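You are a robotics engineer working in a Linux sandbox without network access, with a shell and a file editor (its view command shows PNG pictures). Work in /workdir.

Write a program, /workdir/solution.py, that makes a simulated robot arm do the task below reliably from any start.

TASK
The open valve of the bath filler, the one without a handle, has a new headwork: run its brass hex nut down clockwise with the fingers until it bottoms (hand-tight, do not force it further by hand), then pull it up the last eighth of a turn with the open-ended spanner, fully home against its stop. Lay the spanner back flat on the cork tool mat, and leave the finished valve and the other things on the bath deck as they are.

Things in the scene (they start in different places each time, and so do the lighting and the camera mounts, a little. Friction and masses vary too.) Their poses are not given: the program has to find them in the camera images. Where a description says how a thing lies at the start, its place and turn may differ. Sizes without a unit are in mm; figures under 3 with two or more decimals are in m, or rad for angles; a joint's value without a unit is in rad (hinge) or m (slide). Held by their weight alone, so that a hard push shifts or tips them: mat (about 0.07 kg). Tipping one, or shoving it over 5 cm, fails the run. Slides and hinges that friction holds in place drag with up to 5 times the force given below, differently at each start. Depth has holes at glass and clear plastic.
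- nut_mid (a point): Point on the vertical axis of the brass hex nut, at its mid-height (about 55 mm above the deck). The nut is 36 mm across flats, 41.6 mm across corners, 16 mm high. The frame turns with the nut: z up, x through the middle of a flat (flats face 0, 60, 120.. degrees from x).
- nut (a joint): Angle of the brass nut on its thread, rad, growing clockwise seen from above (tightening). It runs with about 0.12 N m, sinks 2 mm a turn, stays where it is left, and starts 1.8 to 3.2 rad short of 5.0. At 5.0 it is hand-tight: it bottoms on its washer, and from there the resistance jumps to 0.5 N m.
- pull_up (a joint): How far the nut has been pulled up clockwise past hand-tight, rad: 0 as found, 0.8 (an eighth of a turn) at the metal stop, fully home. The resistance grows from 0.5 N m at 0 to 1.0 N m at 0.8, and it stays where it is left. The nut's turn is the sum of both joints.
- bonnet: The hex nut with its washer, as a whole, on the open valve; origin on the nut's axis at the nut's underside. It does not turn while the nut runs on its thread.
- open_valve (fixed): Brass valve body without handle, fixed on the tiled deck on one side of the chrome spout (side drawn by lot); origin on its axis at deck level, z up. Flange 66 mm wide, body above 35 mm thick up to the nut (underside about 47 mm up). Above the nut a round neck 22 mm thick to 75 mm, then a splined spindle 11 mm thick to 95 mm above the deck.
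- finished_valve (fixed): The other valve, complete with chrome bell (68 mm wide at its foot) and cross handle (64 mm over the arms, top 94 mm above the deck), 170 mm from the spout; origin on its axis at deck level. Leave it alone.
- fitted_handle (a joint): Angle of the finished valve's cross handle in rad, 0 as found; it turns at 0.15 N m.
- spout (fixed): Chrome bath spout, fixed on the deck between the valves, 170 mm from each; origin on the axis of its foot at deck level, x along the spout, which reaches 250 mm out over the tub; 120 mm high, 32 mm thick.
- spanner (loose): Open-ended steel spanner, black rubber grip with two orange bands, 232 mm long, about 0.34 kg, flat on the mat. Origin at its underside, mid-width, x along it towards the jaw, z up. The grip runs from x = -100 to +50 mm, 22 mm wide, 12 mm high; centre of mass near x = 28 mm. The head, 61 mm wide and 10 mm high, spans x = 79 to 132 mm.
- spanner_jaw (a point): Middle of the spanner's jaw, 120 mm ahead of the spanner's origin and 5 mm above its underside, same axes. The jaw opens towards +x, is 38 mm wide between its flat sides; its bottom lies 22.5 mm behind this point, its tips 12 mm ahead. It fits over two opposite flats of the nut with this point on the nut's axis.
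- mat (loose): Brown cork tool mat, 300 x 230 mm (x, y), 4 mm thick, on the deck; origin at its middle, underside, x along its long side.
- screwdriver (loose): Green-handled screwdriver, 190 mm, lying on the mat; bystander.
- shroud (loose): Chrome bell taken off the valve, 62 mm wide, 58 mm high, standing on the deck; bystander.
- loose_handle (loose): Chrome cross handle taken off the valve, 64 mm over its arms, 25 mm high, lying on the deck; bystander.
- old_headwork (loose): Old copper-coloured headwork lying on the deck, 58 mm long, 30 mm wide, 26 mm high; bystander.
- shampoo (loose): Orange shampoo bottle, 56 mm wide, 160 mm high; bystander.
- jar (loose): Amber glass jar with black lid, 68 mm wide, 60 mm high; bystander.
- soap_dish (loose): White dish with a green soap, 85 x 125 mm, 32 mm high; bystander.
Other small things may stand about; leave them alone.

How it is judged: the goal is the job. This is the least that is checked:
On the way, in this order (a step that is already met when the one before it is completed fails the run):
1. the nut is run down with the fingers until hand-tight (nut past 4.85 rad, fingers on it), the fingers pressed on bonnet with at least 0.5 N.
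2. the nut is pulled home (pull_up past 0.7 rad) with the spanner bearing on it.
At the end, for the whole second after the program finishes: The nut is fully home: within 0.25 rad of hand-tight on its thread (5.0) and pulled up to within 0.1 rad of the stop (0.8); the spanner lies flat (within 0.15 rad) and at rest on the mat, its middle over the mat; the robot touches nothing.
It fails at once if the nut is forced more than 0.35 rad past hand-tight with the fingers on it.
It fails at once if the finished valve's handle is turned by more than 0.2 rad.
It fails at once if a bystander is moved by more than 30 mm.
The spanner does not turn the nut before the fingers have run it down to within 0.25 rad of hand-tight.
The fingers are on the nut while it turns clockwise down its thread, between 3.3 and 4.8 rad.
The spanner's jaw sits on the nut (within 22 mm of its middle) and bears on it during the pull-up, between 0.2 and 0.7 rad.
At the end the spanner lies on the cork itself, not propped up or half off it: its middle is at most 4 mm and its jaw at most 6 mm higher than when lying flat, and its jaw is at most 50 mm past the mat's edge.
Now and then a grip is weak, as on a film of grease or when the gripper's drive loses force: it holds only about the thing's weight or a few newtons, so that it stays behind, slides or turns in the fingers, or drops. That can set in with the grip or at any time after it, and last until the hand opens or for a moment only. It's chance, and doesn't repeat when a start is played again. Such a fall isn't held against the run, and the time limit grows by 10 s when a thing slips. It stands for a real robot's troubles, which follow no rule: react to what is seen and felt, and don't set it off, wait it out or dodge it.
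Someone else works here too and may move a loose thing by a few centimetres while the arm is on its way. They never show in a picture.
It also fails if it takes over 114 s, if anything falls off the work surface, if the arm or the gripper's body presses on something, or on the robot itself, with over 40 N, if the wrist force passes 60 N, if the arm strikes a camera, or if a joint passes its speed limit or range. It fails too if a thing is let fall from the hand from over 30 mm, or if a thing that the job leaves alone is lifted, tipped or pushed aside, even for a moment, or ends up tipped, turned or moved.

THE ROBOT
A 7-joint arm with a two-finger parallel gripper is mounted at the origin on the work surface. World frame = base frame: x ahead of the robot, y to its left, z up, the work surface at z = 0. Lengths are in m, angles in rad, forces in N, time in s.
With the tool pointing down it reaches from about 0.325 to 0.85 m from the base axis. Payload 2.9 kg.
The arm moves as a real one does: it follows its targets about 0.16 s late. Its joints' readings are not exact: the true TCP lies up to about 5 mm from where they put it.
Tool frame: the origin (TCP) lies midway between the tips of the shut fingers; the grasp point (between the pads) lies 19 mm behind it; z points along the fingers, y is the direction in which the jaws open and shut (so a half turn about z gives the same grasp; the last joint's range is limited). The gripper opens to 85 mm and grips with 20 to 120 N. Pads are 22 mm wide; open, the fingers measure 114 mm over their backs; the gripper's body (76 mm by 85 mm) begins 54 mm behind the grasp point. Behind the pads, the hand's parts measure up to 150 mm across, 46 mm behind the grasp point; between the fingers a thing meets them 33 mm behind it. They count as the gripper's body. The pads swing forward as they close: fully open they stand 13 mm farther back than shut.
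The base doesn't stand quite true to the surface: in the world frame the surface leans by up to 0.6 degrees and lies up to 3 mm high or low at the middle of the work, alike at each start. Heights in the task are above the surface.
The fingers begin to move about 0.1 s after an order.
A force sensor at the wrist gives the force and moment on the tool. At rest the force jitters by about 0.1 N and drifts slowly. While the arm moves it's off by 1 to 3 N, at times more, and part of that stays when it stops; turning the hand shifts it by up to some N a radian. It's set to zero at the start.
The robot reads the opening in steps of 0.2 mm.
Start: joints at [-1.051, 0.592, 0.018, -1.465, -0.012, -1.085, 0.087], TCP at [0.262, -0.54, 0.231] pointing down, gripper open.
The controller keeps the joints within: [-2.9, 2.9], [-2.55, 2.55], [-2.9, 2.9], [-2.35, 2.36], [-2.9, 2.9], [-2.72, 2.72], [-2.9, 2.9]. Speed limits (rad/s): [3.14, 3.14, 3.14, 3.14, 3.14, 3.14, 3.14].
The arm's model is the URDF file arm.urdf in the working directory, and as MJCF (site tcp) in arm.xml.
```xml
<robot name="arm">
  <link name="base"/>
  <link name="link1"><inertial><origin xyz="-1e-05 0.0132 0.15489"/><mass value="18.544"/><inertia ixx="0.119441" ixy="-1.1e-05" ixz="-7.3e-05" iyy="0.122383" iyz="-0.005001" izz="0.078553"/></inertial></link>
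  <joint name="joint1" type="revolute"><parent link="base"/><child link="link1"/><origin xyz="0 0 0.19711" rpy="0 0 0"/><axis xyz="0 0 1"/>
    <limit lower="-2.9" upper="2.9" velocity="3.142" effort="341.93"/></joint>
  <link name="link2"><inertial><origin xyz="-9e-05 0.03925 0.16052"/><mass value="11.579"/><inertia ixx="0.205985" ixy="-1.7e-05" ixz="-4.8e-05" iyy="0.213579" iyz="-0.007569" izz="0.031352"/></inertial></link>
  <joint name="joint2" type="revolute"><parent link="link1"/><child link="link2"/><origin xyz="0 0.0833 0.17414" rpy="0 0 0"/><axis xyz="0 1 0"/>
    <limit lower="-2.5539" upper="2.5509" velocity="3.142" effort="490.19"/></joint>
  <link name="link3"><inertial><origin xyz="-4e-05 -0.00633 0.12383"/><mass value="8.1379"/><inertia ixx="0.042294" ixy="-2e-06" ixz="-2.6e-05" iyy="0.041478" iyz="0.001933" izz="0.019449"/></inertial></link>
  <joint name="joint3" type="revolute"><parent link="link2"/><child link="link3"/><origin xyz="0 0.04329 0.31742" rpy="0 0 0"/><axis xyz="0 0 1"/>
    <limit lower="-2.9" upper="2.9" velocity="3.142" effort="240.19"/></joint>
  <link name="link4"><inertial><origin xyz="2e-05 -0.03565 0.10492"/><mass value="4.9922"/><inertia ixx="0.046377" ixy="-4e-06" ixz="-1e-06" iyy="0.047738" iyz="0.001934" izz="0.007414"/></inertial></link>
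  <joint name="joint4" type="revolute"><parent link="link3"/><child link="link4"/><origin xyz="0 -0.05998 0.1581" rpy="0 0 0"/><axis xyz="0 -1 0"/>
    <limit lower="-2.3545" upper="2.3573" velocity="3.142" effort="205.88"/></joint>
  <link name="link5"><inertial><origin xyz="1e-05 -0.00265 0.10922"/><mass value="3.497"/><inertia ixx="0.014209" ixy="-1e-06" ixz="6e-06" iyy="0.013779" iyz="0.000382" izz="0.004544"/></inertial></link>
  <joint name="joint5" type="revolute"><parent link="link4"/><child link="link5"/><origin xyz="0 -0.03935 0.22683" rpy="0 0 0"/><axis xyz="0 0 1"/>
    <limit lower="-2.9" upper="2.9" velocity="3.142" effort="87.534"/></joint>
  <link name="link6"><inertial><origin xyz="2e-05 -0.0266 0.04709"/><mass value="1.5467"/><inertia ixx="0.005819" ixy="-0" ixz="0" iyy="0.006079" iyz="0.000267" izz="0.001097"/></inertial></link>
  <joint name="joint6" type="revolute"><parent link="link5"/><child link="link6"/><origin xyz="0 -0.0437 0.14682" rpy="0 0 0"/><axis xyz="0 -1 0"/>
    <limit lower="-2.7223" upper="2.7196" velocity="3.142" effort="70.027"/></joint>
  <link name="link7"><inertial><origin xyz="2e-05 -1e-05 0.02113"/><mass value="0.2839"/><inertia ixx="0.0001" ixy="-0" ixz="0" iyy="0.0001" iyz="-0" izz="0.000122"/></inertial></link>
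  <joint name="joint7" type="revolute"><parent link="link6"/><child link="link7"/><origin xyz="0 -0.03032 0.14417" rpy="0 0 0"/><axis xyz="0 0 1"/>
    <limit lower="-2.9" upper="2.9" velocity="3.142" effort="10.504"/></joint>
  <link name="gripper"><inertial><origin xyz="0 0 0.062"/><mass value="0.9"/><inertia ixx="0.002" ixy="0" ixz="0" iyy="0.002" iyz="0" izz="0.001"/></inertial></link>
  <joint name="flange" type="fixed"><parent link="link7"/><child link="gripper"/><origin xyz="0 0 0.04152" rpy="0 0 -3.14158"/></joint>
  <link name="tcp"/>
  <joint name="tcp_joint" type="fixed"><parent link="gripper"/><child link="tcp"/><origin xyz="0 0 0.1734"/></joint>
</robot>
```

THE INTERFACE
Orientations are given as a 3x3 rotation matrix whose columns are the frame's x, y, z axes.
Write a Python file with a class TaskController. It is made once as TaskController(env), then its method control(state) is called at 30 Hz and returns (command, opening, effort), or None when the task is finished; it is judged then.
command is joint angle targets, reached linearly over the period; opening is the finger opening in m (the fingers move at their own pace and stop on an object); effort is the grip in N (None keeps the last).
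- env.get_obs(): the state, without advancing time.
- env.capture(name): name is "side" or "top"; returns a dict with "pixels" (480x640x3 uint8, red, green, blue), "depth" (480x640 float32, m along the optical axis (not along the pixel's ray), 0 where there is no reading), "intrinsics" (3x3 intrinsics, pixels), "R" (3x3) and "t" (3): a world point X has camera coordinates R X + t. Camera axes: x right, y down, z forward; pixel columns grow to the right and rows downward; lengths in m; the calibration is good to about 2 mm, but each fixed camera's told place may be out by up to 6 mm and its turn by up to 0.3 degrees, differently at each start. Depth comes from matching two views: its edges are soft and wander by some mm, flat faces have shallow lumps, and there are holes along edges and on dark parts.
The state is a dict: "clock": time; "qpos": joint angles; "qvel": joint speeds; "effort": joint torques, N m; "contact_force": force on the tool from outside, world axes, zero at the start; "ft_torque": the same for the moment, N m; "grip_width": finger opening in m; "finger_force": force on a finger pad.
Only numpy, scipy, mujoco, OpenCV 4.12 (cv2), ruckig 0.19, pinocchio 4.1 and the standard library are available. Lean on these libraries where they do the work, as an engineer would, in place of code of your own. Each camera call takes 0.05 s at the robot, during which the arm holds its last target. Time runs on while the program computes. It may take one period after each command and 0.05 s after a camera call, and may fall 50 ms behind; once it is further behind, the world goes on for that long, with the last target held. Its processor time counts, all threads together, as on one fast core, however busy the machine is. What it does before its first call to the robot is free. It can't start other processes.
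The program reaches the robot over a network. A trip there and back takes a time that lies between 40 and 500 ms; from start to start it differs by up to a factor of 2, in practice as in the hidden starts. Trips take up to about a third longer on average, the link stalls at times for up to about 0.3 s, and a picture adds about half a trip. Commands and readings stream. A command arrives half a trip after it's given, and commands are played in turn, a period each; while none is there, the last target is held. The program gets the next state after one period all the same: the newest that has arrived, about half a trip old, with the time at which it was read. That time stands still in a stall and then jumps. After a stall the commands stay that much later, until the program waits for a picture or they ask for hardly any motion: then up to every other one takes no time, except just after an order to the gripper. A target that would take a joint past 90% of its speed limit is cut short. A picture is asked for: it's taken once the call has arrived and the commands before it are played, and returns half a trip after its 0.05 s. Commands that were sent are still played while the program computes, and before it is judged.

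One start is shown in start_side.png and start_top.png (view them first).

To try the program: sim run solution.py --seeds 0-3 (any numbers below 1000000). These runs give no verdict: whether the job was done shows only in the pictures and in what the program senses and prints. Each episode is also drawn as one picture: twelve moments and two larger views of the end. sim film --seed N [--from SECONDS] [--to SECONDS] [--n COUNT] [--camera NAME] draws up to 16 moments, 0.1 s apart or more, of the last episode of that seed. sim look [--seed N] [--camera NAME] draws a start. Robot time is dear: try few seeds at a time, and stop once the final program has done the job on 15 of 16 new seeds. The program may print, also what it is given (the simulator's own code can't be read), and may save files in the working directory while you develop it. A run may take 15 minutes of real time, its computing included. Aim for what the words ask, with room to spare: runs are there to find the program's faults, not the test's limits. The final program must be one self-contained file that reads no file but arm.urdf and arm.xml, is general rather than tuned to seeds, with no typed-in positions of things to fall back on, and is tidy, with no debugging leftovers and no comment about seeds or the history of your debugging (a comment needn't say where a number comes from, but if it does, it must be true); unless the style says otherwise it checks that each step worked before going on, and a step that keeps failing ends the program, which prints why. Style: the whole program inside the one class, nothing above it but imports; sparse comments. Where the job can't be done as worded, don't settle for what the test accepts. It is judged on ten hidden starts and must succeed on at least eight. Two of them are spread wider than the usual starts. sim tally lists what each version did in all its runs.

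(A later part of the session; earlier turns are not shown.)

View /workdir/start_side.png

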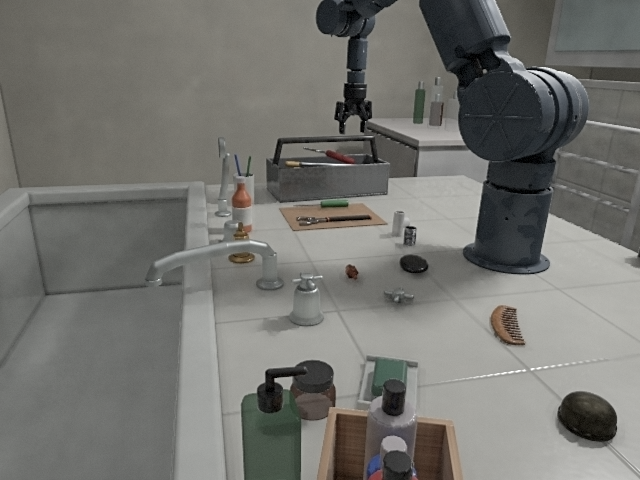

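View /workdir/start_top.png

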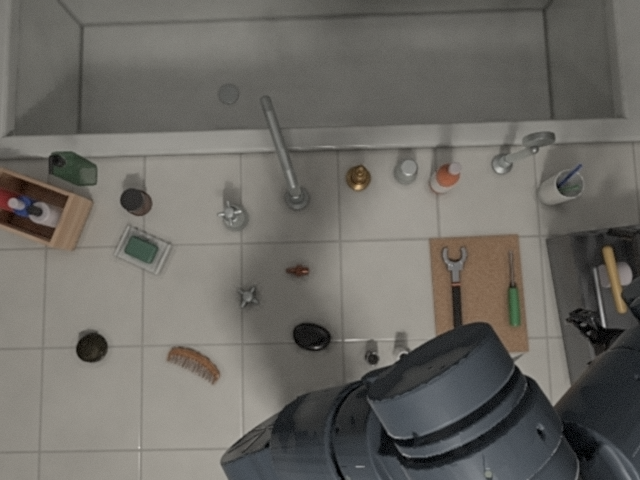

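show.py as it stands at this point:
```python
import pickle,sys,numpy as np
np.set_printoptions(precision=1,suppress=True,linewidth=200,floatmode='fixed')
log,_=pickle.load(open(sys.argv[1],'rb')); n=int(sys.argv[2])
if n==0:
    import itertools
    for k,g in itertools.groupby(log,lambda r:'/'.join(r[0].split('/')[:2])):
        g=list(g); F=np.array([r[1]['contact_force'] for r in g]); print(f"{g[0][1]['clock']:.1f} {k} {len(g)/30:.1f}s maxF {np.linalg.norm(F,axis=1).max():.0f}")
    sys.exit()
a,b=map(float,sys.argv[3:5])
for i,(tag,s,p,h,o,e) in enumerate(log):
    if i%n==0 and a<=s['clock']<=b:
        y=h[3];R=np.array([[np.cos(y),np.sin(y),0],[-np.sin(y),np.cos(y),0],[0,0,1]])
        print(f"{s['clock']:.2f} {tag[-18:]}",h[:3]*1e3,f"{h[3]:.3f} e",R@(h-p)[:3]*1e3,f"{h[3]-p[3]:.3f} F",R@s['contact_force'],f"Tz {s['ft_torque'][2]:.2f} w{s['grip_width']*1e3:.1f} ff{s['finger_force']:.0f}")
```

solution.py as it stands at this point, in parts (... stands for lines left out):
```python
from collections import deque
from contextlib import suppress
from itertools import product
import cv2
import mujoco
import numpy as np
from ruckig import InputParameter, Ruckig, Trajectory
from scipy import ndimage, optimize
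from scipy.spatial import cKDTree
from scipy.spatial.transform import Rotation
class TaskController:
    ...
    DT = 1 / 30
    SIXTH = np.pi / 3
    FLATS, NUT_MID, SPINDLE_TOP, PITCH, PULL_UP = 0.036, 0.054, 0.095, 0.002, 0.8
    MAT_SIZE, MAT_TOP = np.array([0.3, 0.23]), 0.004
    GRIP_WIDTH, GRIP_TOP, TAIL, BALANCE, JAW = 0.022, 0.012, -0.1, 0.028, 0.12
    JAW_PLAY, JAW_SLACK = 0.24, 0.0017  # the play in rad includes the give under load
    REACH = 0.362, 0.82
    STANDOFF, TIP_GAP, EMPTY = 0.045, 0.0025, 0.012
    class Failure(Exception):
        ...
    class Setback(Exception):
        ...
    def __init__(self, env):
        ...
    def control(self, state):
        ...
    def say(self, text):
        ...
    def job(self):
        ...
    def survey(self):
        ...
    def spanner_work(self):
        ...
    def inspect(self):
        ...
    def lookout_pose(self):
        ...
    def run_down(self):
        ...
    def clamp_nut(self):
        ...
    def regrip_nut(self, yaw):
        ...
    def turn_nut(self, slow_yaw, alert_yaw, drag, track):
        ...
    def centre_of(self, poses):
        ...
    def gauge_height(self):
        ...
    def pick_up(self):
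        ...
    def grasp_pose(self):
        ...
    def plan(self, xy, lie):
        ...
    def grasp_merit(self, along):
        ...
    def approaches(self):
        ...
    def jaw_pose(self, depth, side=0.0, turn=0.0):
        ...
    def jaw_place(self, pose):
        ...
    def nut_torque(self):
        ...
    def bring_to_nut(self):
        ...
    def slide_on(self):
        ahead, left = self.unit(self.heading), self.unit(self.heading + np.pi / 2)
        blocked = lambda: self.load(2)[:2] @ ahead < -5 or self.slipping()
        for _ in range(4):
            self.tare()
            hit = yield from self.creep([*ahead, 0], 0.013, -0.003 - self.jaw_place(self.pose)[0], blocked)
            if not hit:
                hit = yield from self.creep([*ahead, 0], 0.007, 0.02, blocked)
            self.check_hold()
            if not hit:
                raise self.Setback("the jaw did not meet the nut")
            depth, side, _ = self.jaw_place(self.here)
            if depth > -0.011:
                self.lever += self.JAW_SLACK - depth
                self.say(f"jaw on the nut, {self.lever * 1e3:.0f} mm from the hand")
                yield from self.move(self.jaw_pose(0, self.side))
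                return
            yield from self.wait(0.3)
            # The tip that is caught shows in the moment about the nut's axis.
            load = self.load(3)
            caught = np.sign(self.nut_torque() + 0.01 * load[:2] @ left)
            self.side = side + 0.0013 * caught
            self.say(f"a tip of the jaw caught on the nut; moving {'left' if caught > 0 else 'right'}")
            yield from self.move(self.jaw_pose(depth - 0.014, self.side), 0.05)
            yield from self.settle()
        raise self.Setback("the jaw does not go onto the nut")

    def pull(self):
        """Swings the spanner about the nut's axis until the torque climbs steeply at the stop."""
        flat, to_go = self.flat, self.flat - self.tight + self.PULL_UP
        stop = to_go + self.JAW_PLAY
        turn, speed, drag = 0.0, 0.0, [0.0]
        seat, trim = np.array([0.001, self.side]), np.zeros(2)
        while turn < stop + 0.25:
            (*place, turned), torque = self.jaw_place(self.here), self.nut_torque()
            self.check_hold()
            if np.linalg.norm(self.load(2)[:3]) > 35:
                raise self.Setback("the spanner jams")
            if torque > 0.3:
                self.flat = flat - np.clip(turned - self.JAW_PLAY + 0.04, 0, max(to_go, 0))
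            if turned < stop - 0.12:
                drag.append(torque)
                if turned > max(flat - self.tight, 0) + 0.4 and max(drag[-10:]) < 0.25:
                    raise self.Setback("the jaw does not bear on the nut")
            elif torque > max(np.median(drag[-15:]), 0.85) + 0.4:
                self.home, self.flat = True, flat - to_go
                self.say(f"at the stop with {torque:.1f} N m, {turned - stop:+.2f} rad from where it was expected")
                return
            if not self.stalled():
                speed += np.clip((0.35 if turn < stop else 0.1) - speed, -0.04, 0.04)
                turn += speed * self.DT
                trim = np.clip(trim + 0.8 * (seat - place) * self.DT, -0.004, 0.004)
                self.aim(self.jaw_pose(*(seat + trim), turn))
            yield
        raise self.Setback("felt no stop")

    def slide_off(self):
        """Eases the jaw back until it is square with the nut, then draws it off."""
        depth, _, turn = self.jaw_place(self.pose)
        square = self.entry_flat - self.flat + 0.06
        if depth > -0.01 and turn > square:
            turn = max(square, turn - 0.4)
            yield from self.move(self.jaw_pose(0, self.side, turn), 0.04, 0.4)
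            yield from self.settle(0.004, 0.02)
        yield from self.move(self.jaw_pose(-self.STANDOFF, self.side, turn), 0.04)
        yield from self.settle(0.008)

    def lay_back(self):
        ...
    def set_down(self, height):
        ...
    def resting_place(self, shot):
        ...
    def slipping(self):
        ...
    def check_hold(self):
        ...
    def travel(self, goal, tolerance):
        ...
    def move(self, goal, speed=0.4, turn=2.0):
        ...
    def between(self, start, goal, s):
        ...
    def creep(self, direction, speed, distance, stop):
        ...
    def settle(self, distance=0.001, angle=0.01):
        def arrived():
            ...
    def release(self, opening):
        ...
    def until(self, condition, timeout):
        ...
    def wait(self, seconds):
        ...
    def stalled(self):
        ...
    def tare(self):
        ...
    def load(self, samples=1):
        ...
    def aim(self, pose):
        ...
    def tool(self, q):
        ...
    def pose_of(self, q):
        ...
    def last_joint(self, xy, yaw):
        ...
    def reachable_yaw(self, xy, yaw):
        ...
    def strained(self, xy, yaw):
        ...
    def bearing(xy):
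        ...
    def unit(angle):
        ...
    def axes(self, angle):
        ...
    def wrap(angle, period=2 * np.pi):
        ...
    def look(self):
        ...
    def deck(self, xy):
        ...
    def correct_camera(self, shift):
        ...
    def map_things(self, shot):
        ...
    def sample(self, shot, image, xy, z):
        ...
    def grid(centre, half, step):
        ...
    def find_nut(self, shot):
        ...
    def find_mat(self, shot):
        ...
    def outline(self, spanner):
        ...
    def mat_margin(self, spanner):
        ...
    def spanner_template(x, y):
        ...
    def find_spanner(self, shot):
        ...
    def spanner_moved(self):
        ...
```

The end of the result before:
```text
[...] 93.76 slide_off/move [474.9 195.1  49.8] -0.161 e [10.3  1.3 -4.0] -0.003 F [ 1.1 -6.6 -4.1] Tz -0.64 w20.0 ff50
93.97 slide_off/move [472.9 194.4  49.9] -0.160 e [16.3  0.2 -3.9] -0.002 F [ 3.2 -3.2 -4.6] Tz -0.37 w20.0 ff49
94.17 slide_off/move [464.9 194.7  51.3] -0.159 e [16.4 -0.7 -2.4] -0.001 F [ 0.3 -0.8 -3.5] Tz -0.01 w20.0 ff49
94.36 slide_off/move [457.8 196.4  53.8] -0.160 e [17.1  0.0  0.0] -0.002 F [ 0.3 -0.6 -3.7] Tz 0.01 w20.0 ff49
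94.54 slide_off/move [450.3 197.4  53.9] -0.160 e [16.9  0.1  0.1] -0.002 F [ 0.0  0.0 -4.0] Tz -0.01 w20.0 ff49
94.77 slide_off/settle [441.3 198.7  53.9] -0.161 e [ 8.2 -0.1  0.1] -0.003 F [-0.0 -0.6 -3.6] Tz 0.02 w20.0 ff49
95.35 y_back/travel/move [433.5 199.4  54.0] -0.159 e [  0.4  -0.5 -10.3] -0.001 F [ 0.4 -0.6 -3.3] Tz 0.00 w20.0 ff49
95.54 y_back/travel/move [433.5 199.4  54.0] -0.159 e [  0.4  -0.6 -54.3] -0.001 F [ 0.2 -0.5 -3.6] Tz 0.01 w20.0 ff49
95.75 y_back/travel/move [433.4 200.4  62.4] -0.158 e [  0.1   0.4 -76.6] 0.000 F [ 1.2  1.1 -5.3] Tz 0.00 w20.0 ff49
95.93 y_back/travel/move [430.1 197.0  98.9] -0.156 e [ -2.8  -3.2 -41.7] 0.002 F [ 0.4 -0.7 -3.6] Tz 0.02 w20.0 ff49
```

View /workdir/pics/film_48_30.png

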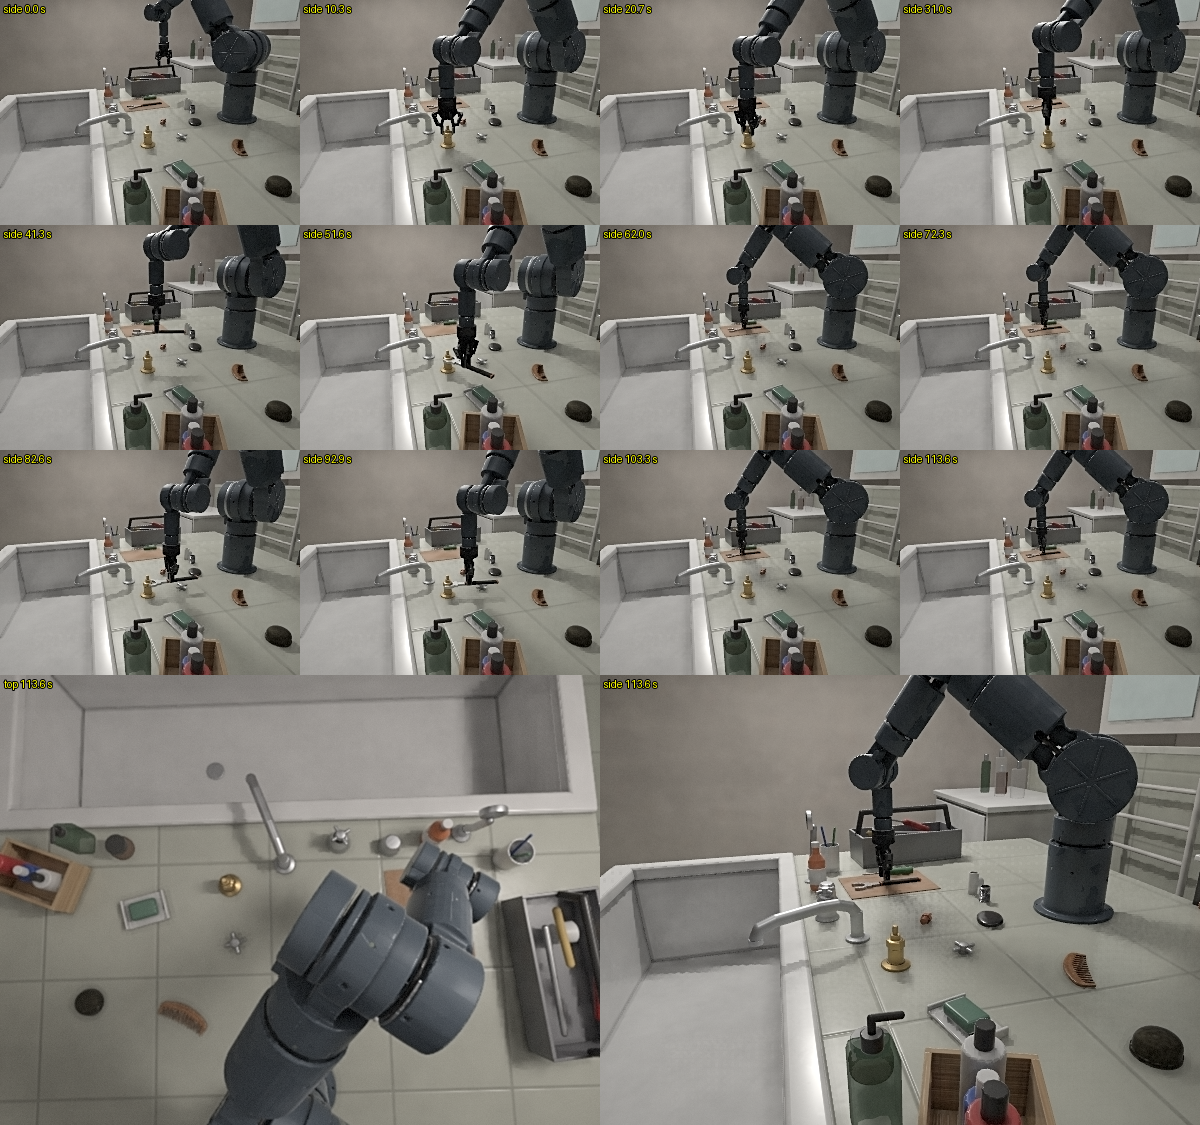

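```bash
cd /workdir && python3 - <<'E'
s=open('solution.py').read()
def rep(a,b):
    global s
    assert s.count(a)==1,a
    s=s.replace(a,b)
rep("""            if depth > -0.011:
""","""            rubbing = abs(self.load(3)[:2] @ left) > 1.0
            if depth > (-0.005 if rubbing else -0.01):
""")
rep("""                    raise self.Setback("the jaw does not bear on the nut")
""","""                    self.flat = flat
                    raise self.Setback("the jaw does not bear on the nut")
""")
rep('''"""Eases the jaw back until it is square with the nut, then draws it off."""''','''"""Eases a loaded jaw back until it is square with the nut, then draws it off."""''')
rep("if depth > -0.01 and turn > square:","if turn > square and self.nut_torque() > 0.3:")
rep("        depth, _, turn = self.jaw_place(self.pose)\n","        turn = self.jaw_place(self.pose)[2]\n")
open('solution.py','w').write(s)
E
(cat solution.py tail.py; sed "s#SIDEWAYS#0.003#" off.py) > ex.py; sim run ex.py --seeds 30,210
```

```text
seed 30: ran (112.38 s, 0.7 s of it while the program computed)
  peaks (forces smoothed over 0.04 s; joint_speed as a share of its limit): {'wrist_N': 16.84, 'joint_speed': 0.53}
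  printed:
    [  1.3 s] spanner [ 0.43   -0.3508  0.0987]
    [ 25.9 s] hand-tight after 2.67 rad
    [ 26.4 s] shift [3.7 2.5 0. ] deck -0.9
    [ 30.7 s] shift [0.  0.  0.8] deck -0.1
    [ 31.1 s] ways [(-0.4, 0.047), (0.65, 0.047), (-1.45, 0.048)] -> -0.40 flip 0 awkward False lever 0.092
    [ 34.3 s] moved False
    [ 45.4 s] a tip of the jaw caught on the nut; moving right
    [ 49.3 s] a tip of the jaw caught on the nut; moving left
    [ 51.5 s] a tip of the jaw caught on the nut; moving right
    [ 54.8 s] a tip of the jaw caught on the nut; moving left
    [ 56.5 s] setback: the jaw does not go onto the nut
    [ 67.8 s] spanner [ 0.4355 -0.3732  0.0584]
    [ 67.8 s] the nut stands +0.25 rad from where it was believed
    [ 67.8 s] seen turn past tight 0.88 believed -0.16 margin 0.033
    [ 67.8 s] CHANGED [] mat moved 0
    [ 67.8 s] ways [(-0.15, 0.048), (0.9, 0.047), (-1.2, 0.048)] -> -0.15 flip 0 awkward False lever 0.092
    [ 72.7 s] moved False
    [ 83.6 s] a tip of the jaw caught on the nut; moving right
    [ 88.8 s] jaw on the nut, 89 mm from the hand
    [ 93.6 s] at the stop with 1.3 N m, +0.06 rad from where it was expected
    [108.8 s] spanner [ 0.4369 -0.372   0.0612]
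    [108.8 s] seen turn past tight 0.74 believed 0.80 margin 0.032
    [108.8 s] CHANGED [] mat moved 1
    [108.8 s] done: the nut is home and the spanner lies on the mat
    data/r_2513458.pkl
seed 210: ran (108.24 s, 0.68 s of it while the program computed)
  peaks (forces smoothed over 0.04 s; joint_speed as a share of its limit): {'wrist_N': 33.23, 'joint_speed': 0.65}
  printed:
    [  1.4 s] spanner [ 0.379  -0.2392  0.0199]
    [ 21.0 s] hand-tight after 2.00 rad
    [ 21.5 s] shift [ 0.4 11.2  0. ] deck 4.3
    [ 26.6 s] shift [ 0.  0. -5.] deck -0.7
    [ 27.0 s] ways [(-2.35, 0.037)] -> -2.35 flip 3 awkward False lever 0.092
    [ 30.5 s] moved False
    [ 41.6 s] a tip of the jaw caught on the nut; moving right
    [ 45.0 s] a tip of the jaw caught on the nut; moving right
    [ 48.5 s] jaw on the nut, 100 mm from the hand
    [ 51.9 s] setback: the jaw does not bear on the nut
    [ 62.4 s] spanner [ 0.4427 -0.1979  3.1297]
    [ 62.4 s] the nut stands +0.09 rad from where it was believed
    [ 62.4 s] seen turn past tight -0.01 believed -0.02 margin 0.023
    [ 62.4 s] CHANGED [] mat moved 0
    [ 62.4 s] ways [(-2.26, 0.026)] -> -2.26 flip 3 awkward False lever 0.092
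    [ 66.9 s] moved False
    [ 76.8 s] a tip of the jaw caught on the nut; moving right
    [ 80.9 s] a tip of the jaw caught on the nut; moving left
    [ 86.1 s] jaw on the nut, 92 mm from the hand
    [ 90.9 s] at the stop with 1.3 N m, +0.10 rad from where it was expected
    [105.0 s] spanner [ 0.432  -0.1988  3.1083]
    [105.0 s] seen turn past tight 0.78 believed 0.80 margin 0.033
    [105.0 s] CHANGED [([0.07, -0.77], 15)] mat moved 0
    [105.0 s] done: the nut is home and the spanner lies on the mat
    data/r_2518228.pkl
seed 30 drawn, picture: /workdir/pics/film_51_30.png
seed 210 drawn, picture: /workdir/pics/film_51_210.png
2 run
```

```bash
cd /workdir && cat > lat.py <<'E'
import pickle,glob,numpy as np
for f in sorted(glob.glob('data/r_2[2-9]*')):
    log,_=pickle.load(open(f,'rb'))
    i=[k for k,r in enumerate(log) if r[0].startswith('slide_on/creep')]
    if not i: continue
    j=i[0]
    while j+1<len(log) and log[j+1][0].startswith('slide_on'): j+=1
    g=log[i[0]:j]; d=g[min(40,len(g)-1)][2][:2]-g[0][2][:2]; d/=np.linalg.norm(d); l=np.array([-d[1],d[0]])
    F=np.array([r[1]['contact_force'][:2] for r in g]); F-=F[15:35].mean(0); T=np.array([r[1]['ft_torque'][2] for r in g]);T-=T[15:35].mean()
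    s=np.array([(r[3][:2]-g[0][2][:2])@d for r in g])*1e3-45
    o=[]
    for a in range(-24,2,3):
        m=(s>=a)&(s<a+3); o.append(f"{(F[m]@l).mean():4.1f}/{(F[m]@d).min():3.0f}" if m.any() else '   -    ')
    print(f[-11:-4],*o)
E
python3 lat.py; python3 show.py data/r_2518228.pkl 6 40.4 52
```

```text
2206032 -0.1/ -0 -0.2/ -0 -0.1/ -0 -0.1/ -0 -0.2/ -0 -0.2/ -0  0.1/ -0 -0.1/ -0 -0.1/ -0
2206515 -0.1/ -0  0.1/ -0 -0.0/ -0 -0.1/ -0  0.0/ -0  0.0/ -0  0.0/ -0 -0.0/ -0 -0.0/ -0
2207430 -0.0/ -0  0.1/ -0  0.0/ -0 -0.1/ -0 -0.0/ -0 -0.1/ -0  0.0/ -0  0.0/ -0  0.1/ -0
2210034 -0.1/ -0  0.0/ -0 -0.1/ -0  0.1/ -0 -0.1/ -0  0.0/ -0  0.1/ -0  0.1/ -0  0.0/ -0
2227642 -0.0/ -0 -0.0/ -0  0.1/ -0 -0.1/ -0 -0.0/ -0 -0.0/ -0  0.0/ -0  0.1/ -0 -0.1/ -0
2228597  0.0/ -0  0.0/ -1  0.1/ -0  0.1/ -0  0.0/ -0 -0.2/ -0  0.0/ -0  0.1/ -1  0.0/ -0
2230222  0.1/ -0  0.2/ -0  0.3/ -0  0.2/ -0 -0.0/ -0  0.0/ -0 -0.1/ -0 -0.0/ -0 -0.0/ -0
2232739  0.1/ -0  0.0/ -0  0.0/ -0  0.2/ -0  0.2/ -0  0.2/  0  0.3/ -0  0.4/ -0  0.4/-10
2237471 -0.0/  0 -0.0/ -0 -0.1/ -0 -0.1/ -0  0.1/  0  0.0/  0  0.0/ -0  0.1/ -0 -0.1/ -0
2238348  0.2/ -0 -0.0/  0  0.0/ -0 -0.0/ -0  0.2/ -0 -0.1/ -0 -0.0/ -0  0.1/ -0  0.1/  0
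2257593  0.1/ -0  0.2/ -0  0.3/ -0  0.2/ -0 -0.0/ -0  0.0/ -0 -0.1/ -0 -0.0/ -0 -0.0/ -0
2275017 -0.0/ -0 -0.0/ -0  0.0/ -0 -0.1/ -0 -0.1/ -0 -0.0/ -0 -0.0/ -0  0.0/ -0 -0.1/ -0
2297560  0.2/ -0 -0.0/ -0 -0.1/ -0  0.1/ -0  0.2/ -0  0.1/ -0  0.1/ -0  0.1/ -0  0.7/-13
2329841  0.1/ -0  0.1/ -0 -0.0/ -0 -0.1/ -0  0.0/ -0  0.1/ -0 -0.0/ -0  0.2/ -0 -0.0/ -0
2343514 -0.1/ -0 -0.2/  0 -0.1/ -0  0.0/ -0  0.1/ -0  0.1/ -0 -0.2/ -0 -0.1/ -0  0.1/-12
2343858 -0.1/ -0 -0.2/ -0 -0.1/ -0  0.1/ -0 -0.0/ -0 -0.2/ -0 -0.2/ -0 -0.1/ -0  0.3/-13
2344823 -0.2/ -0 -0.3/ -0 -0.2/ -0 -0.1/ -0 -0.1/ -0  0.3/ -0  0.6/ -0  0.9/ -1  1.0/ -3
2346123 -0.0/ -0  0.1/ -0 -0.0/ -0 -0.1/ -0 -0.1/ -0  0.0/ -0  0.0/ -0 -0.1/ -0  0.1/ -5
2352646 -0.2/ -0  0.1/ -0 -0.1/ -0 -0.0/ -0 -0.2/ -0  0.1/ -0 -0.1/ -0 -0.1/ -0  0.0/ -1
2354684  0.0/ -0  0.0/ -0  0.0/ -0 -0.1/ -0 -0.2/ -0 -0.1/ -0  0.1/ -0 -0.0/ -0  0.7/-11
2357125 -0.1/ -0 -0.0/ -0  0.1/ -0 -0.0/ -0 -0.1/ -0 -0.1/ -0 -0.0/ -0 -0.0/ -0  0.1/ -0
2357739  0.1/ -0  0.3/ -3  0.3/ -0  0.1/ -1  0.1/ -0 -0.0/ -0  0.0/ -0  0.0/  0 -0.1/ -0
2382191 -0.2/ -1 -0.1/ -0 -0.2/ -0 -0.2/ -0 -0.1/ -0 -0.2/ -0 -0.3/ -0 -0.1/ -0 -0.5/-12
2400969  0.2/ -0 -0.4/ -1 -0.4/ -0 -0.4/ -0 -0.6/ -0 -0.6/ -0 -0.6/ -1 -0.6/ -1 -0.6/ -0
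2483488 -0.3/ -6 -1.1/ -9 -2.5/ -8 -4.0/ -1 -2.0/ -7 -1.9/ -7 -2.0/ -5    -        -    
2492405  1.4/-14  2.9/ -1  3.1/ -1  2.7/ -1  2.5/ -1  2.6/ -1  2.8/ -1  2.8/ -1  3.1/-10
2513458 -0.2/ -6 -1.0/ -9 -2.2/ -8 -3.6/-12 -2.2/-12 -1.4/ -7 -1.3/ -5 -1.8/ -3    -    
2518228 -0.3/ -5 -1.3/ -9 -2.9/ -8 -1.9/ -1 -2.6/ -2 -0.6/ -6 -0.3/ -6    -        -    
40.56 slide_on/creep [748.4 -54.9  53.1] 0.791 e [5.2 0.1 0.0] -0.000 F [-0.5  0.8 -3.6] Tz 0.00 w20.2 ff49
40.77 slide_on/creep [746.4 -56.9  53.1] 0.791 e [5.0 0.0 0.0] -0.000 F [-0.9  0.8 -3.6] Tz -0.01 w20.2 ff49
40.96 slide_on/creep [744.7 -58.6  53.1] 0.791 e [5.2 0.0 0.0] -0.000 F [-0.5  0.9 -3.8] Tz -0.02 w20.2 ff49
41.17 slide_on/creep [743.2 -59.9  53.2] 0.791 e [5.8 0.2 0.1] -0.001 F [ 2.0  1.7 -3.5] Tz -0.13 w20.2 ff49
41.37 slide_on/wait [742.2 -60.5  53.3] 0.790 e [5.9 0.6 0.2] -0.001 F [ 7.0  2.6 -3.4] Tz -0.31 w20.2 ff49
41.57 slide_on/wait [740.6 -61.7  53.4] 0.789 e [4.0 0.8 0.3] -0.002 F [ 8.2  3.7 -3.5] Tz -0.48 w20.2 ff49
41.76 slide_on/move [739.4 -62.6  53.4] 0.789 e [-3.5  0.5  0.3] -0.003 F [ 7.1  4.3 -3.6] Tz -0.53 w20.2 ff49
41.93 slide_on/move [739.3 -62.6  53.3] 0.789 e [-13.6  -0.4   0.2] -0.003 F [ 6.7  4.5 -3.6] Tz -0.54 w20.2 ff49
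42.17 slide_on/settle [742.7 -63.3  55.2] 0.784 e [-15.9  -3.8   2.1] -0.007 F [ 2.6  6.1 -5.3] Tz -0.57 w20.2 ff49
42.36 slide_on/settle [751.2 -58.9  59.6] 0.788 e [-6.8 -6.7  6.5] -0.003 F [-0.9  0.5 -2.3] Tz 0.00 w20.2 ff49
42.55 slide_on/settle [750.7 -51.7  52.9] 0.792 e [-2.1 -1.2 -0.2] 0.001 F [-1.2  1.0 -4.4] Tz 0.02 w20.2 ff49
42.77 slide_on/settle [751.6 -50.4  53.5] 0.792 e [-0.5 -1.0  0.4] 0.001 F [-0.4  0.7 -3.6] Tz 0.01 w20.2 ff49
42.95 slide_on/creep [751.5 -50.1  53.6] 0.792 e [ 1.8 -0.7  0.5] 0.001 F [-0.9  0.6 -3.9] Tz 0.02 w20.2 ff49
43.16 slide_on/creep [751.5 -50.0  53.7] 0.792 e [ 4.5 -0.7  0.6] 0.001 F [-0.8  0.6 -3.6] Tz -0.01 w20.2 ff49
43.37 slide_on/creep [751.5 -50.0  53.6] 0.792 e [ 7.1 -0.7  0.5] 0.001 F [-0.9  0.6 -3.7] Tz 0.00 w20.2 ff49
43.54 slide_on/creep [745.4 -49.6  49.8] 0.795 e [ 5.6  3.9 -3.3] 0.003 F [-0.7  0.5 -3.7] Tz -0.00 w20.2 ff49
43.77 slide_on/creep [743.6 -52.1  48.9] 0.794 e [ 5.2  3.4 -4.2] 0.003 F [-0.9  0.8 -4.1] Tz -0.00 w20.2 ff49
43.97 slide_on/creep [744.1 -56.0  53.0] 0.792 e [ 5.4  0.4 -0.1] 0.000 F [-0.5  0.6 -3.5] Tz -0.01 w20.2 ff49
44.10 slide_on/creep [742.8 -57.6  53.1] 0.791 e [ 5.9  0.2 -0.0] 0.000 F [-0.5  0.7 -3.7] Tz -0.01 w20.2 ff49
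44.37 slide_on/creep [740.5 -60.2  53.1] 0.791 e [ 4.7  0.0 -0.0] -0.000 F [-0.8  0.6 -3.8] Tz -0.02 w20.2 ff49
44.57 slide_on/creep [739.4 -60.9  53.0] 0.791 e [ 6.0  0.3 -0.1] -0.001 F [ 1.3  1.7 -3.7] Tz -0.14 w20.2 ff49
44.76 slide_on/wait [738.4 -61.6  53.2] 0.790 e [6.5 0.5 0.1] -0.001 F [ 5.2  2.7 -3.3] Tz -0.33 w20.2 ff49
44.98 slide_on/wait [734.5 -65.2  52.7] 0.790 e [ 1.2  0.8 -0.4] -0.001 F [-0.7  3.7 -3.6] Tz -0.31 w20.2 ff49
45.15 slide_on/move [734.0 -66.1  53.0] 0.790 e [-4.1  0.1 -0.1] -0.001 F [-0.1  4.4 -3.7] Tz -0.37 w20.2 ff49
45.38 slide_on/move [734.0 -66.1  53.0] 0.791 e [-14.1  -0.8  -0.1] -0.001 F [-0.3  4.9 -3.7] Tz -0.39 w20.2 ff49
45.56 slide_on/move [735.6 -66.1  53.8] 0.786 e [-19.2  -2.7   0.7] -0.005 F [-3.2  7.9 -5.5] Tz -0.61 w20.2 ff49
45.77 slide_on/settle [748.8 -60.6  60.4] 0.789 e [-6.0 -8.1  7.3] -0.002 F [-0.7 -0.2 -2.8] Tz 0.01 w20.2 ff50
45.96 slide_on/settle [748.0 -52.9  54.4] 0.791 e [-1.1 -2.2  1.3] -0.000 F [-0.3  1.1 -4.0] Tz 0.00 w20.2 ff50
46.17 slide_on/creep [747.7 -51.3  53.4] 0.791 e [ 0.7 -0.7  0.3] 0.000 F [-0.7  0.7 -3.5] Tz 0.02 w20.2 ff50
46.37 slide_on/creep [747.6 -50.8  53.6] 0.792 e [ 3.6 -0.3  0.5] 0.000 F [-0.9  0.7 -3.6] Tz 0.01 w20.2 ff50
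46.55 slide_on/creep [747.6 -50.8  53.6] 0.792 e [ 6.1 -0.4  0.5] 0.000 F [-0.9  0.6 -3.6] Tz 0.01 w20.2 ff50
46.76 slide_on/creep [745.7 -50.9  52.7] 0.792 e [ 7.4  0.9 -0.4] 0.000 F [-0.7  0.3 -2.7] Tz -0.01 w20.2 ff50
46.98 slide_on/creep [740.0 -50.8  47.8] 0.796 e [ 6.0  5.1 -5.3] 0.005 F [ 0.1  0.7 -3.9] Tz -0.01 w20.2 ff50
47.17 slide_on/creep [740.1 -55.9  51.4] 0.792 e [ 5.0  1.4 -1.7] 0.001 F [-0.8  0.2 -3.3] Tz -0.01 w20.2 ff50
47.37 slide_on/creep [739.1 -58.6  53.1] 0.791 e [5.0 0.2 0.1] 0.000 F [-0.8  0.9 -3.6] Tz -0.01 w20.2 ff50
47.57 slide_on/creep [737.2 -60.6  52.9] 0.791 e [ 4.9  0.2 -0.2] -0.000 F [-0.5  0.9 -3.5] Tz -0.03 w20.2 ff50
47.77 slide_on/creep [735.5 -62.4  53.1] 0.791 e [ 5.0  0.1 -0.0] -0.000 F [-0.7  0.9 -3.5] Tz -0.03 w20.2 ff50
47.97 slide_on/creep [733.7 -64.3  53.1] 0.791 e [5.0 0.1 0.0] -0.000 F [-0.3  0.9 -3.6] Tz -0.05 w20.2 ff50
48.15 slide_on/creep [732.2 -65.9  53.1] 0.791 e [5.4 0.0 0.0] 0.000 F [ 0.2  1.1 -3.6] Tz -0.03 w20.2 ff50
48.35 slide_on/creep [731.0 -67.0  53.3] 0.792 e [5.4 0.1 0.2] 0.001 F [ 3.0  1.4 -3.8] Tz 0.01 w20.2 ff50
48.56 slide_on/move [729.4 -68.5  53.4] 0.793 e [1.5 0.2 0.3] 0.002 F [ 4.9  1.3 -3.9] Tz 0.08 w20.2 ff50
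48.77 slide_on/move [727.8 -70.2  53.3] 0.792 e [-5.2  0.1  0.2] 0.001 F [ 3.6  0.9 -3.7] Tz 0.14 w20.2 ff50
48.95 pull [727.5 -70.5  53.3] 0.792 e [-5.4  2.9  0.2] 0.029 F [ 2.4  0.8 -3.7] Tz 0.15 w20.2 ff50
49.17 pull [731.6 -70.5  56.6] 0.782 e [-2.8  6.6  3.5] 0.085 F [-1.2  5.7 -4.2] Tz -0.36 w20.2 ff50
49.35 pull [734.0 -71.2  56.1] 0.756 e [-1.3 11.0  3.0] 0.129 F [-2.7  5.0 -4.2] Tz -0.29 w20.2 ff50
49.57 pull [740.2 -71.8  54.9] 0.695 e [ 3.4 13.3  1.8] 0.139 F [-1.0  1.0 -3.4] Tz -0.03 w20.2 ff50
49.76 pull [745.3 -74.4  54.6] 0.634 e [ 6.8 15.5  1.5] 0.147 F [-0.2 -0.4 -3.2] Tz 0.11 w20.2 ff50
49.96 pull [749.4 -80.1  54.7] 0.565 e [ 7.7 15.9  1.6] 0.148 F [ 1.4 -0.5 -3.4] Tz 0.18 w20.2 ff50
50.16 pull [753.2 -86.6  55.0] 0.495 e [ 8.6 15.8  1.9] 0.149 F [ 2.9 -1.4 -3.5] Tz 0.23 w20.2 ff50
50.38 pull [756.5 -94.0  55.3] 0.420 e [ 9.0 15.2  2.2] 0.144 F [ 4.7 -1.7 -3.5] Tz 0.32 w20.2 ff50
50.57 slide_off/move [ 759.1 -100.6   55.6] 0.354 e [ 6.1 11.2  2.5] 0.101 F [ 7.4 -1.9 -3.4] Tz 0.39 w20.2 ff50
50.77 slide_off/move [ 761.4 -107.5   55.9] 0.287 e [-2.3  4.7  2.8] 0.034 F [ 9.0 -1.8 -3.2] Tz 0.40 w20.2 ff50
50.96 slide_off/move [ 762.5 -109.6   56.0] 0.266 e [-9.9  2.4  2.9] 0.013 F [ 2.6 -2.3 -4.0] Tz 0.36 w20.2 ff50
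51.15 slide_off/move [ 765.8 -109.8   53.8] 0.256 e [-14.8   1.3   0.7] 0.003 F [-0.9  0.6 -3.7] Tz 0.02 w20.2 ff50
51.37 slide_off/move [ 773.1 -110.8   52.7] 0.251 e [-16.0  -1.7  -0.4] -0.002 F [-0.6  0.3 -3.4] Tz 0.01 w20.2 ff50
51.56 slide_off/move [ 780.2 -111.4   53.0] 0.248 e [-17.3  -4.2  -0.1] -0.005 F [-1.3 -0.6 -3.4] Tz 0.00 w20.2 ff50
51.76 slide_off/move [ 788.4 -106.0   52.9] 0.252 e [-14.5  -1.1  -0.2] -0.001 F [-0.6  0.4 -3.4] Tz 0.01 w20.2 ff50
```

```bash
cd /workdir && python3 - <<'E'
s=open('solution.py').read()
def rep(a,b):
    global s
    assert s.count(a)==1,a
    s=s.replace(a,b)
rep("""            rubbing = abs(self.load(3)[:2] @ left) > 1.0
            if depth > (-0.005 if rubbing else -0.01):
""","""            if depth > -0.009:
""")
rep("""        blocked = lambda: self.load(2)[:2] @ ahead < -5 or self.slipping()
        for _ in range(4):
""","""
        def blocked():
            # Between the tips and the bottom, a nut that stands askew rubs until it is pushed square.
            limit = 16 if -0.019 < self.jaw_place(self.here)[0] < -0.004 else 5
            return self.load(2)[:2] @ ahead < -limit or self.slipping()

        for _ in range(4):
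""")
open('solution.py','w').write(s)
E
(cat solution.py tail.py; sed "s#SIDEWAYS#0.003#" off.py) > ex.py; sim run ex.py --seeds 30,210
```

```text
seed 30: ran (73.71 s, 0.48 s of it while the program computed)
  peaks (forces smoothed over 0.04 s; joint_speed as a share of its limit): {'wrist_N': 17.35, 'joint_speed': 0.53}
  printed:
    [  1.3 s] spanner [ 0.43   -0.3508  0.0987]
    [ 25.5 s] hand-tight after 2.67 rad
    [ 25.9 s] shift [3.8 2.4 0. ] deck -0.9
    [ 30.3 s] shift [0.  0.  0.8] deck -0.1
    [ 30.7 s] ways [(-0.4, 0.047), (0.65, 0.047), (-1.45, 0.048)] -> -0.40 flip 0 awkward False lever 0.092
    [ 34.0 s] moved False
    [ 45.5 s] a tip of the jaw caught on the nut; moving right
    [ 50.6 s] jaw on the nut, 90 mm from the hand
    [ 54.7 s] at the stop with 1.3 N m, +0.06 rad from where it was expected
    [ 70.2 s] spanner [ 0.4372 -0.3728  0.0632]
    [ 70.2 s] seen turn past tight 0.69 believed 0.80 margin 0.032
    [ 70.2 s] CHANGED [] mat moved 0
    [ 70.2 s] done: the nut is home and the spanner lies on the mat
    data/r_2532670.pkl
seed 210: ran (80.53 s, 0.68 s of it while the program computed)
  peaks (forces smoothed over 0.04 s; joint_speed as a share of its limit): {'wrist_N': 33.24, 'joint_speed': 0.65}
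  printed:
    [  1.4 s] spanner [ 0.379  -0.2392  0.0199]
    [ 21.5 s] hand-tight after 2.00 rad
    [ 21.9 s] shift [ 0.6 11.1  0. ] deck 4.3
    [ 27.1 s] shift [ 0.  0. -5.] deck -0.7
    [ 27.4 s] ways [(-2.34, 0.036)] -> -2.34 flip 3 awkward False lever 0.092
    [ 31.0 s] moved False
    [ 35.5 s] setback: the spanner did not come up in a firm grip
    [ 38.0 s] spanner [ 0.3809 -0.2262  0.0088]
    [ 38.0 s] seen turn past tight 0.08 believed 0.06 margin 0.015
    [ 38.0 s] CHANGED [([0.07, -0.78], 15)] mat moved 0
    [ 38.0 s] ways [(-2.34, 0.035)] -> -2.34 flip 3 awkward False lever 0.092
    [ 42.3 s] moved False
    [ 54.5 s] a tip of the jaw caught on the nut; moving right
    [ 57.9 s] a tip of the jaw caught on the nut; moving right
    [ 61.2 s] a tip of the jaw caught on the nut; moving right
    [ 65.1 s] a tip of the jaw caught on the nut; moving right
    [ 66.9 s] setback: the jaw does not go onto the nut
    [ 77.2 s] spanner [ 0.4364 -0.1956  3.1304]
    [ 77.2 s] the nut stands +0.44 rad from where it was believed
    [ 77.2 s] seen turn past tight 0.66 believed -0.38 margin 0.029
    [ 77.2 s] CHANGED [] mat moved 2
    [ 77.2 s] giving up: no room to swing the spanner
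    data/r_2538386.pkl
seed 30 drawn, picture: /workdir/pics/film_53_30.png
seed 210 drawn, picture: /workdir/pics/film_53_210.png
2 run
```

```bash
cd /workdir && python3 - <<'E'
s=open('solution.py').read()
def rep(a,b):
    global s
    assert s.count(a)==1,a
    s=s.replace(a,b)
rep("""            yield from self.wait(0.3)
            # The tip that is caught shows in the moment about the nut's axis.
            load = self.load(3)
            caught = np.sign(self.nut_torque() + 0.01 * load[:2] @ left)
            self.side = side + 0.0013 * caught
""","""            # The tip that is caught shows in the moment about the nut's axis. Leaning on it would turn the nut.
            caught = np.sign(self.nut_torque() + 0.01 * self.load(3)[:2] @ left)
            self.side = side + 0.0017 * caught
            self.aim(self.jaw_pose(depth, side))
""")
rep("""            limit = 16 if -0.019 < self.jaw_place(self.here)[0] < -0.004 else 5
            return self.load(2)[:2] @ ahead < -limit or self.slipping()

        for _ in range(4):
""","""            depth = self.jaw_place(self.here)[0]
            limit = 3.5 if depth < -0.019 else 16 if depth < -0.004 else 5
            return self.load(2)[:2] @ ahead < -limit or self.slipping()

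        for _ in range(3):
""")
rep("depth - 0.014, self.side), 0.05)","depth - 0.009, self.side), 0.05)")
open('solution.py','w').write(s)
E
sed -n 365,398p solution.py
(cat solution.py tail.py; sed "s#SIDEWAYS#0.003#" off.py) > ex.py; sim run ex.py --seeds 210
```

```text
    def slide_on(self):
        ahead, left = self.unit(self.heading), self.unit(self.heading + np.pi / 2)

        def blocked():
            # Between the tips and the bottom, a nut that stands askew rubs until it is pushed square.
            depth = self.jaw_place(self.here)[0]
            limit = 3.5 if depth < -0.019 else 16 if depth < -0.004 else 5
            return self.load(2)[:2] @ ahead < -limit or self.slipping()

        for _ in range(3):
            self.tare()
            hit = yield from self.creep([*ahead, 0], 0.013, -0.003 - self.jaw_place(self.pose)[0], blocked)
            if not hit:
                hit = yield from self.creep([*ahead, 0], 0.007, 0.02, blocked)
            self.check_hold()
            if not hit:
                raise self.Setback("the jaw did not meet the nut")
            depth, side, _ = self.jaw_place(self.here)
            if depth > -0.009:
                self.lever += self.JAW_SLACK - depth
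                self.say(f"jaw on the nut, {self.lever * 1e3:.0f} mm from the hand")
                yield from self.move(self.jaw_pose(0, self.side))
                return
            # The tip that is caught shows in the moment about the nut's axis. Leaning on it would turn the nut.
            caught = np.sign(self.nut_torque() + 0.01 * self.load(3)[:2] @ left)
            self.side = side + 0.0017 * caught
            self.aim(self.jaw_pose(depth, side))
            self.say(f"a tip of the jaw caught on the nut; moving {'left' if caught > 0 else 'right'}")
            yield from self.move(self.jaw_pose(depth - 0.009, self.side), 0.05)
            yield from self.settle()
        raise self.Setback("the jaw does not go onto the nut")

    def pull(self):
        """Swings the spanner about the nut's axis until the torque climbs steeply at the stop."""
seed 210: ran (60.21 s, 0.42 s of it while the program computed)
  peaks (forces smoothed over 0.04 s; joint_speed as a share of its limit): {'wrist_N': 33.14, 'joint_speed': 0.65}
  printed:
    [  1.4 s] spanner [ 0.379  -0.2392  0.0199]
    [ 21.1 s] hand-tight after 2.00 rad
    [ 21.5 s] shift [ 0.4 11.2  0. ] deck 4.3
    [ 26.7 s] shift [ 0.  0. -5.] deck -0.7
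    [ 27.1 s] ways [(-2.34, 0.036)] -> -2.34 flip 3 awkward False lever 0.092
    [ 30.6 s] moved False
    [ 41.2 s] a tip of the jaw caught on the nut; moving right
    [ 43.5 s] a tip of the jaw caught on the nut; moving right
    [ 45.5 s] a tip of the jaw caught on the nut; moving left
    [ 46.8 s] setback: the jaw does not go onto the nut
    [ 57.1 s] spanner [ 0.4343 -0.1982  3.1283]
    [ 57.1 s] the nut stands +0.21 rad from where it was believed
    [ 57.1 s] seen turn past tight -0.08 believed -0.14 margin 0.031
    [ 57.1 s] CHANGED [([0.06, -0.8], 18)] mat moved 1
    [ 57.1 s] giving up: no room to swing the spanner
    data/r_2551428.pkl
seed 210 drawn, picture: /workdir/pics/film_54_210.png
1 run
```

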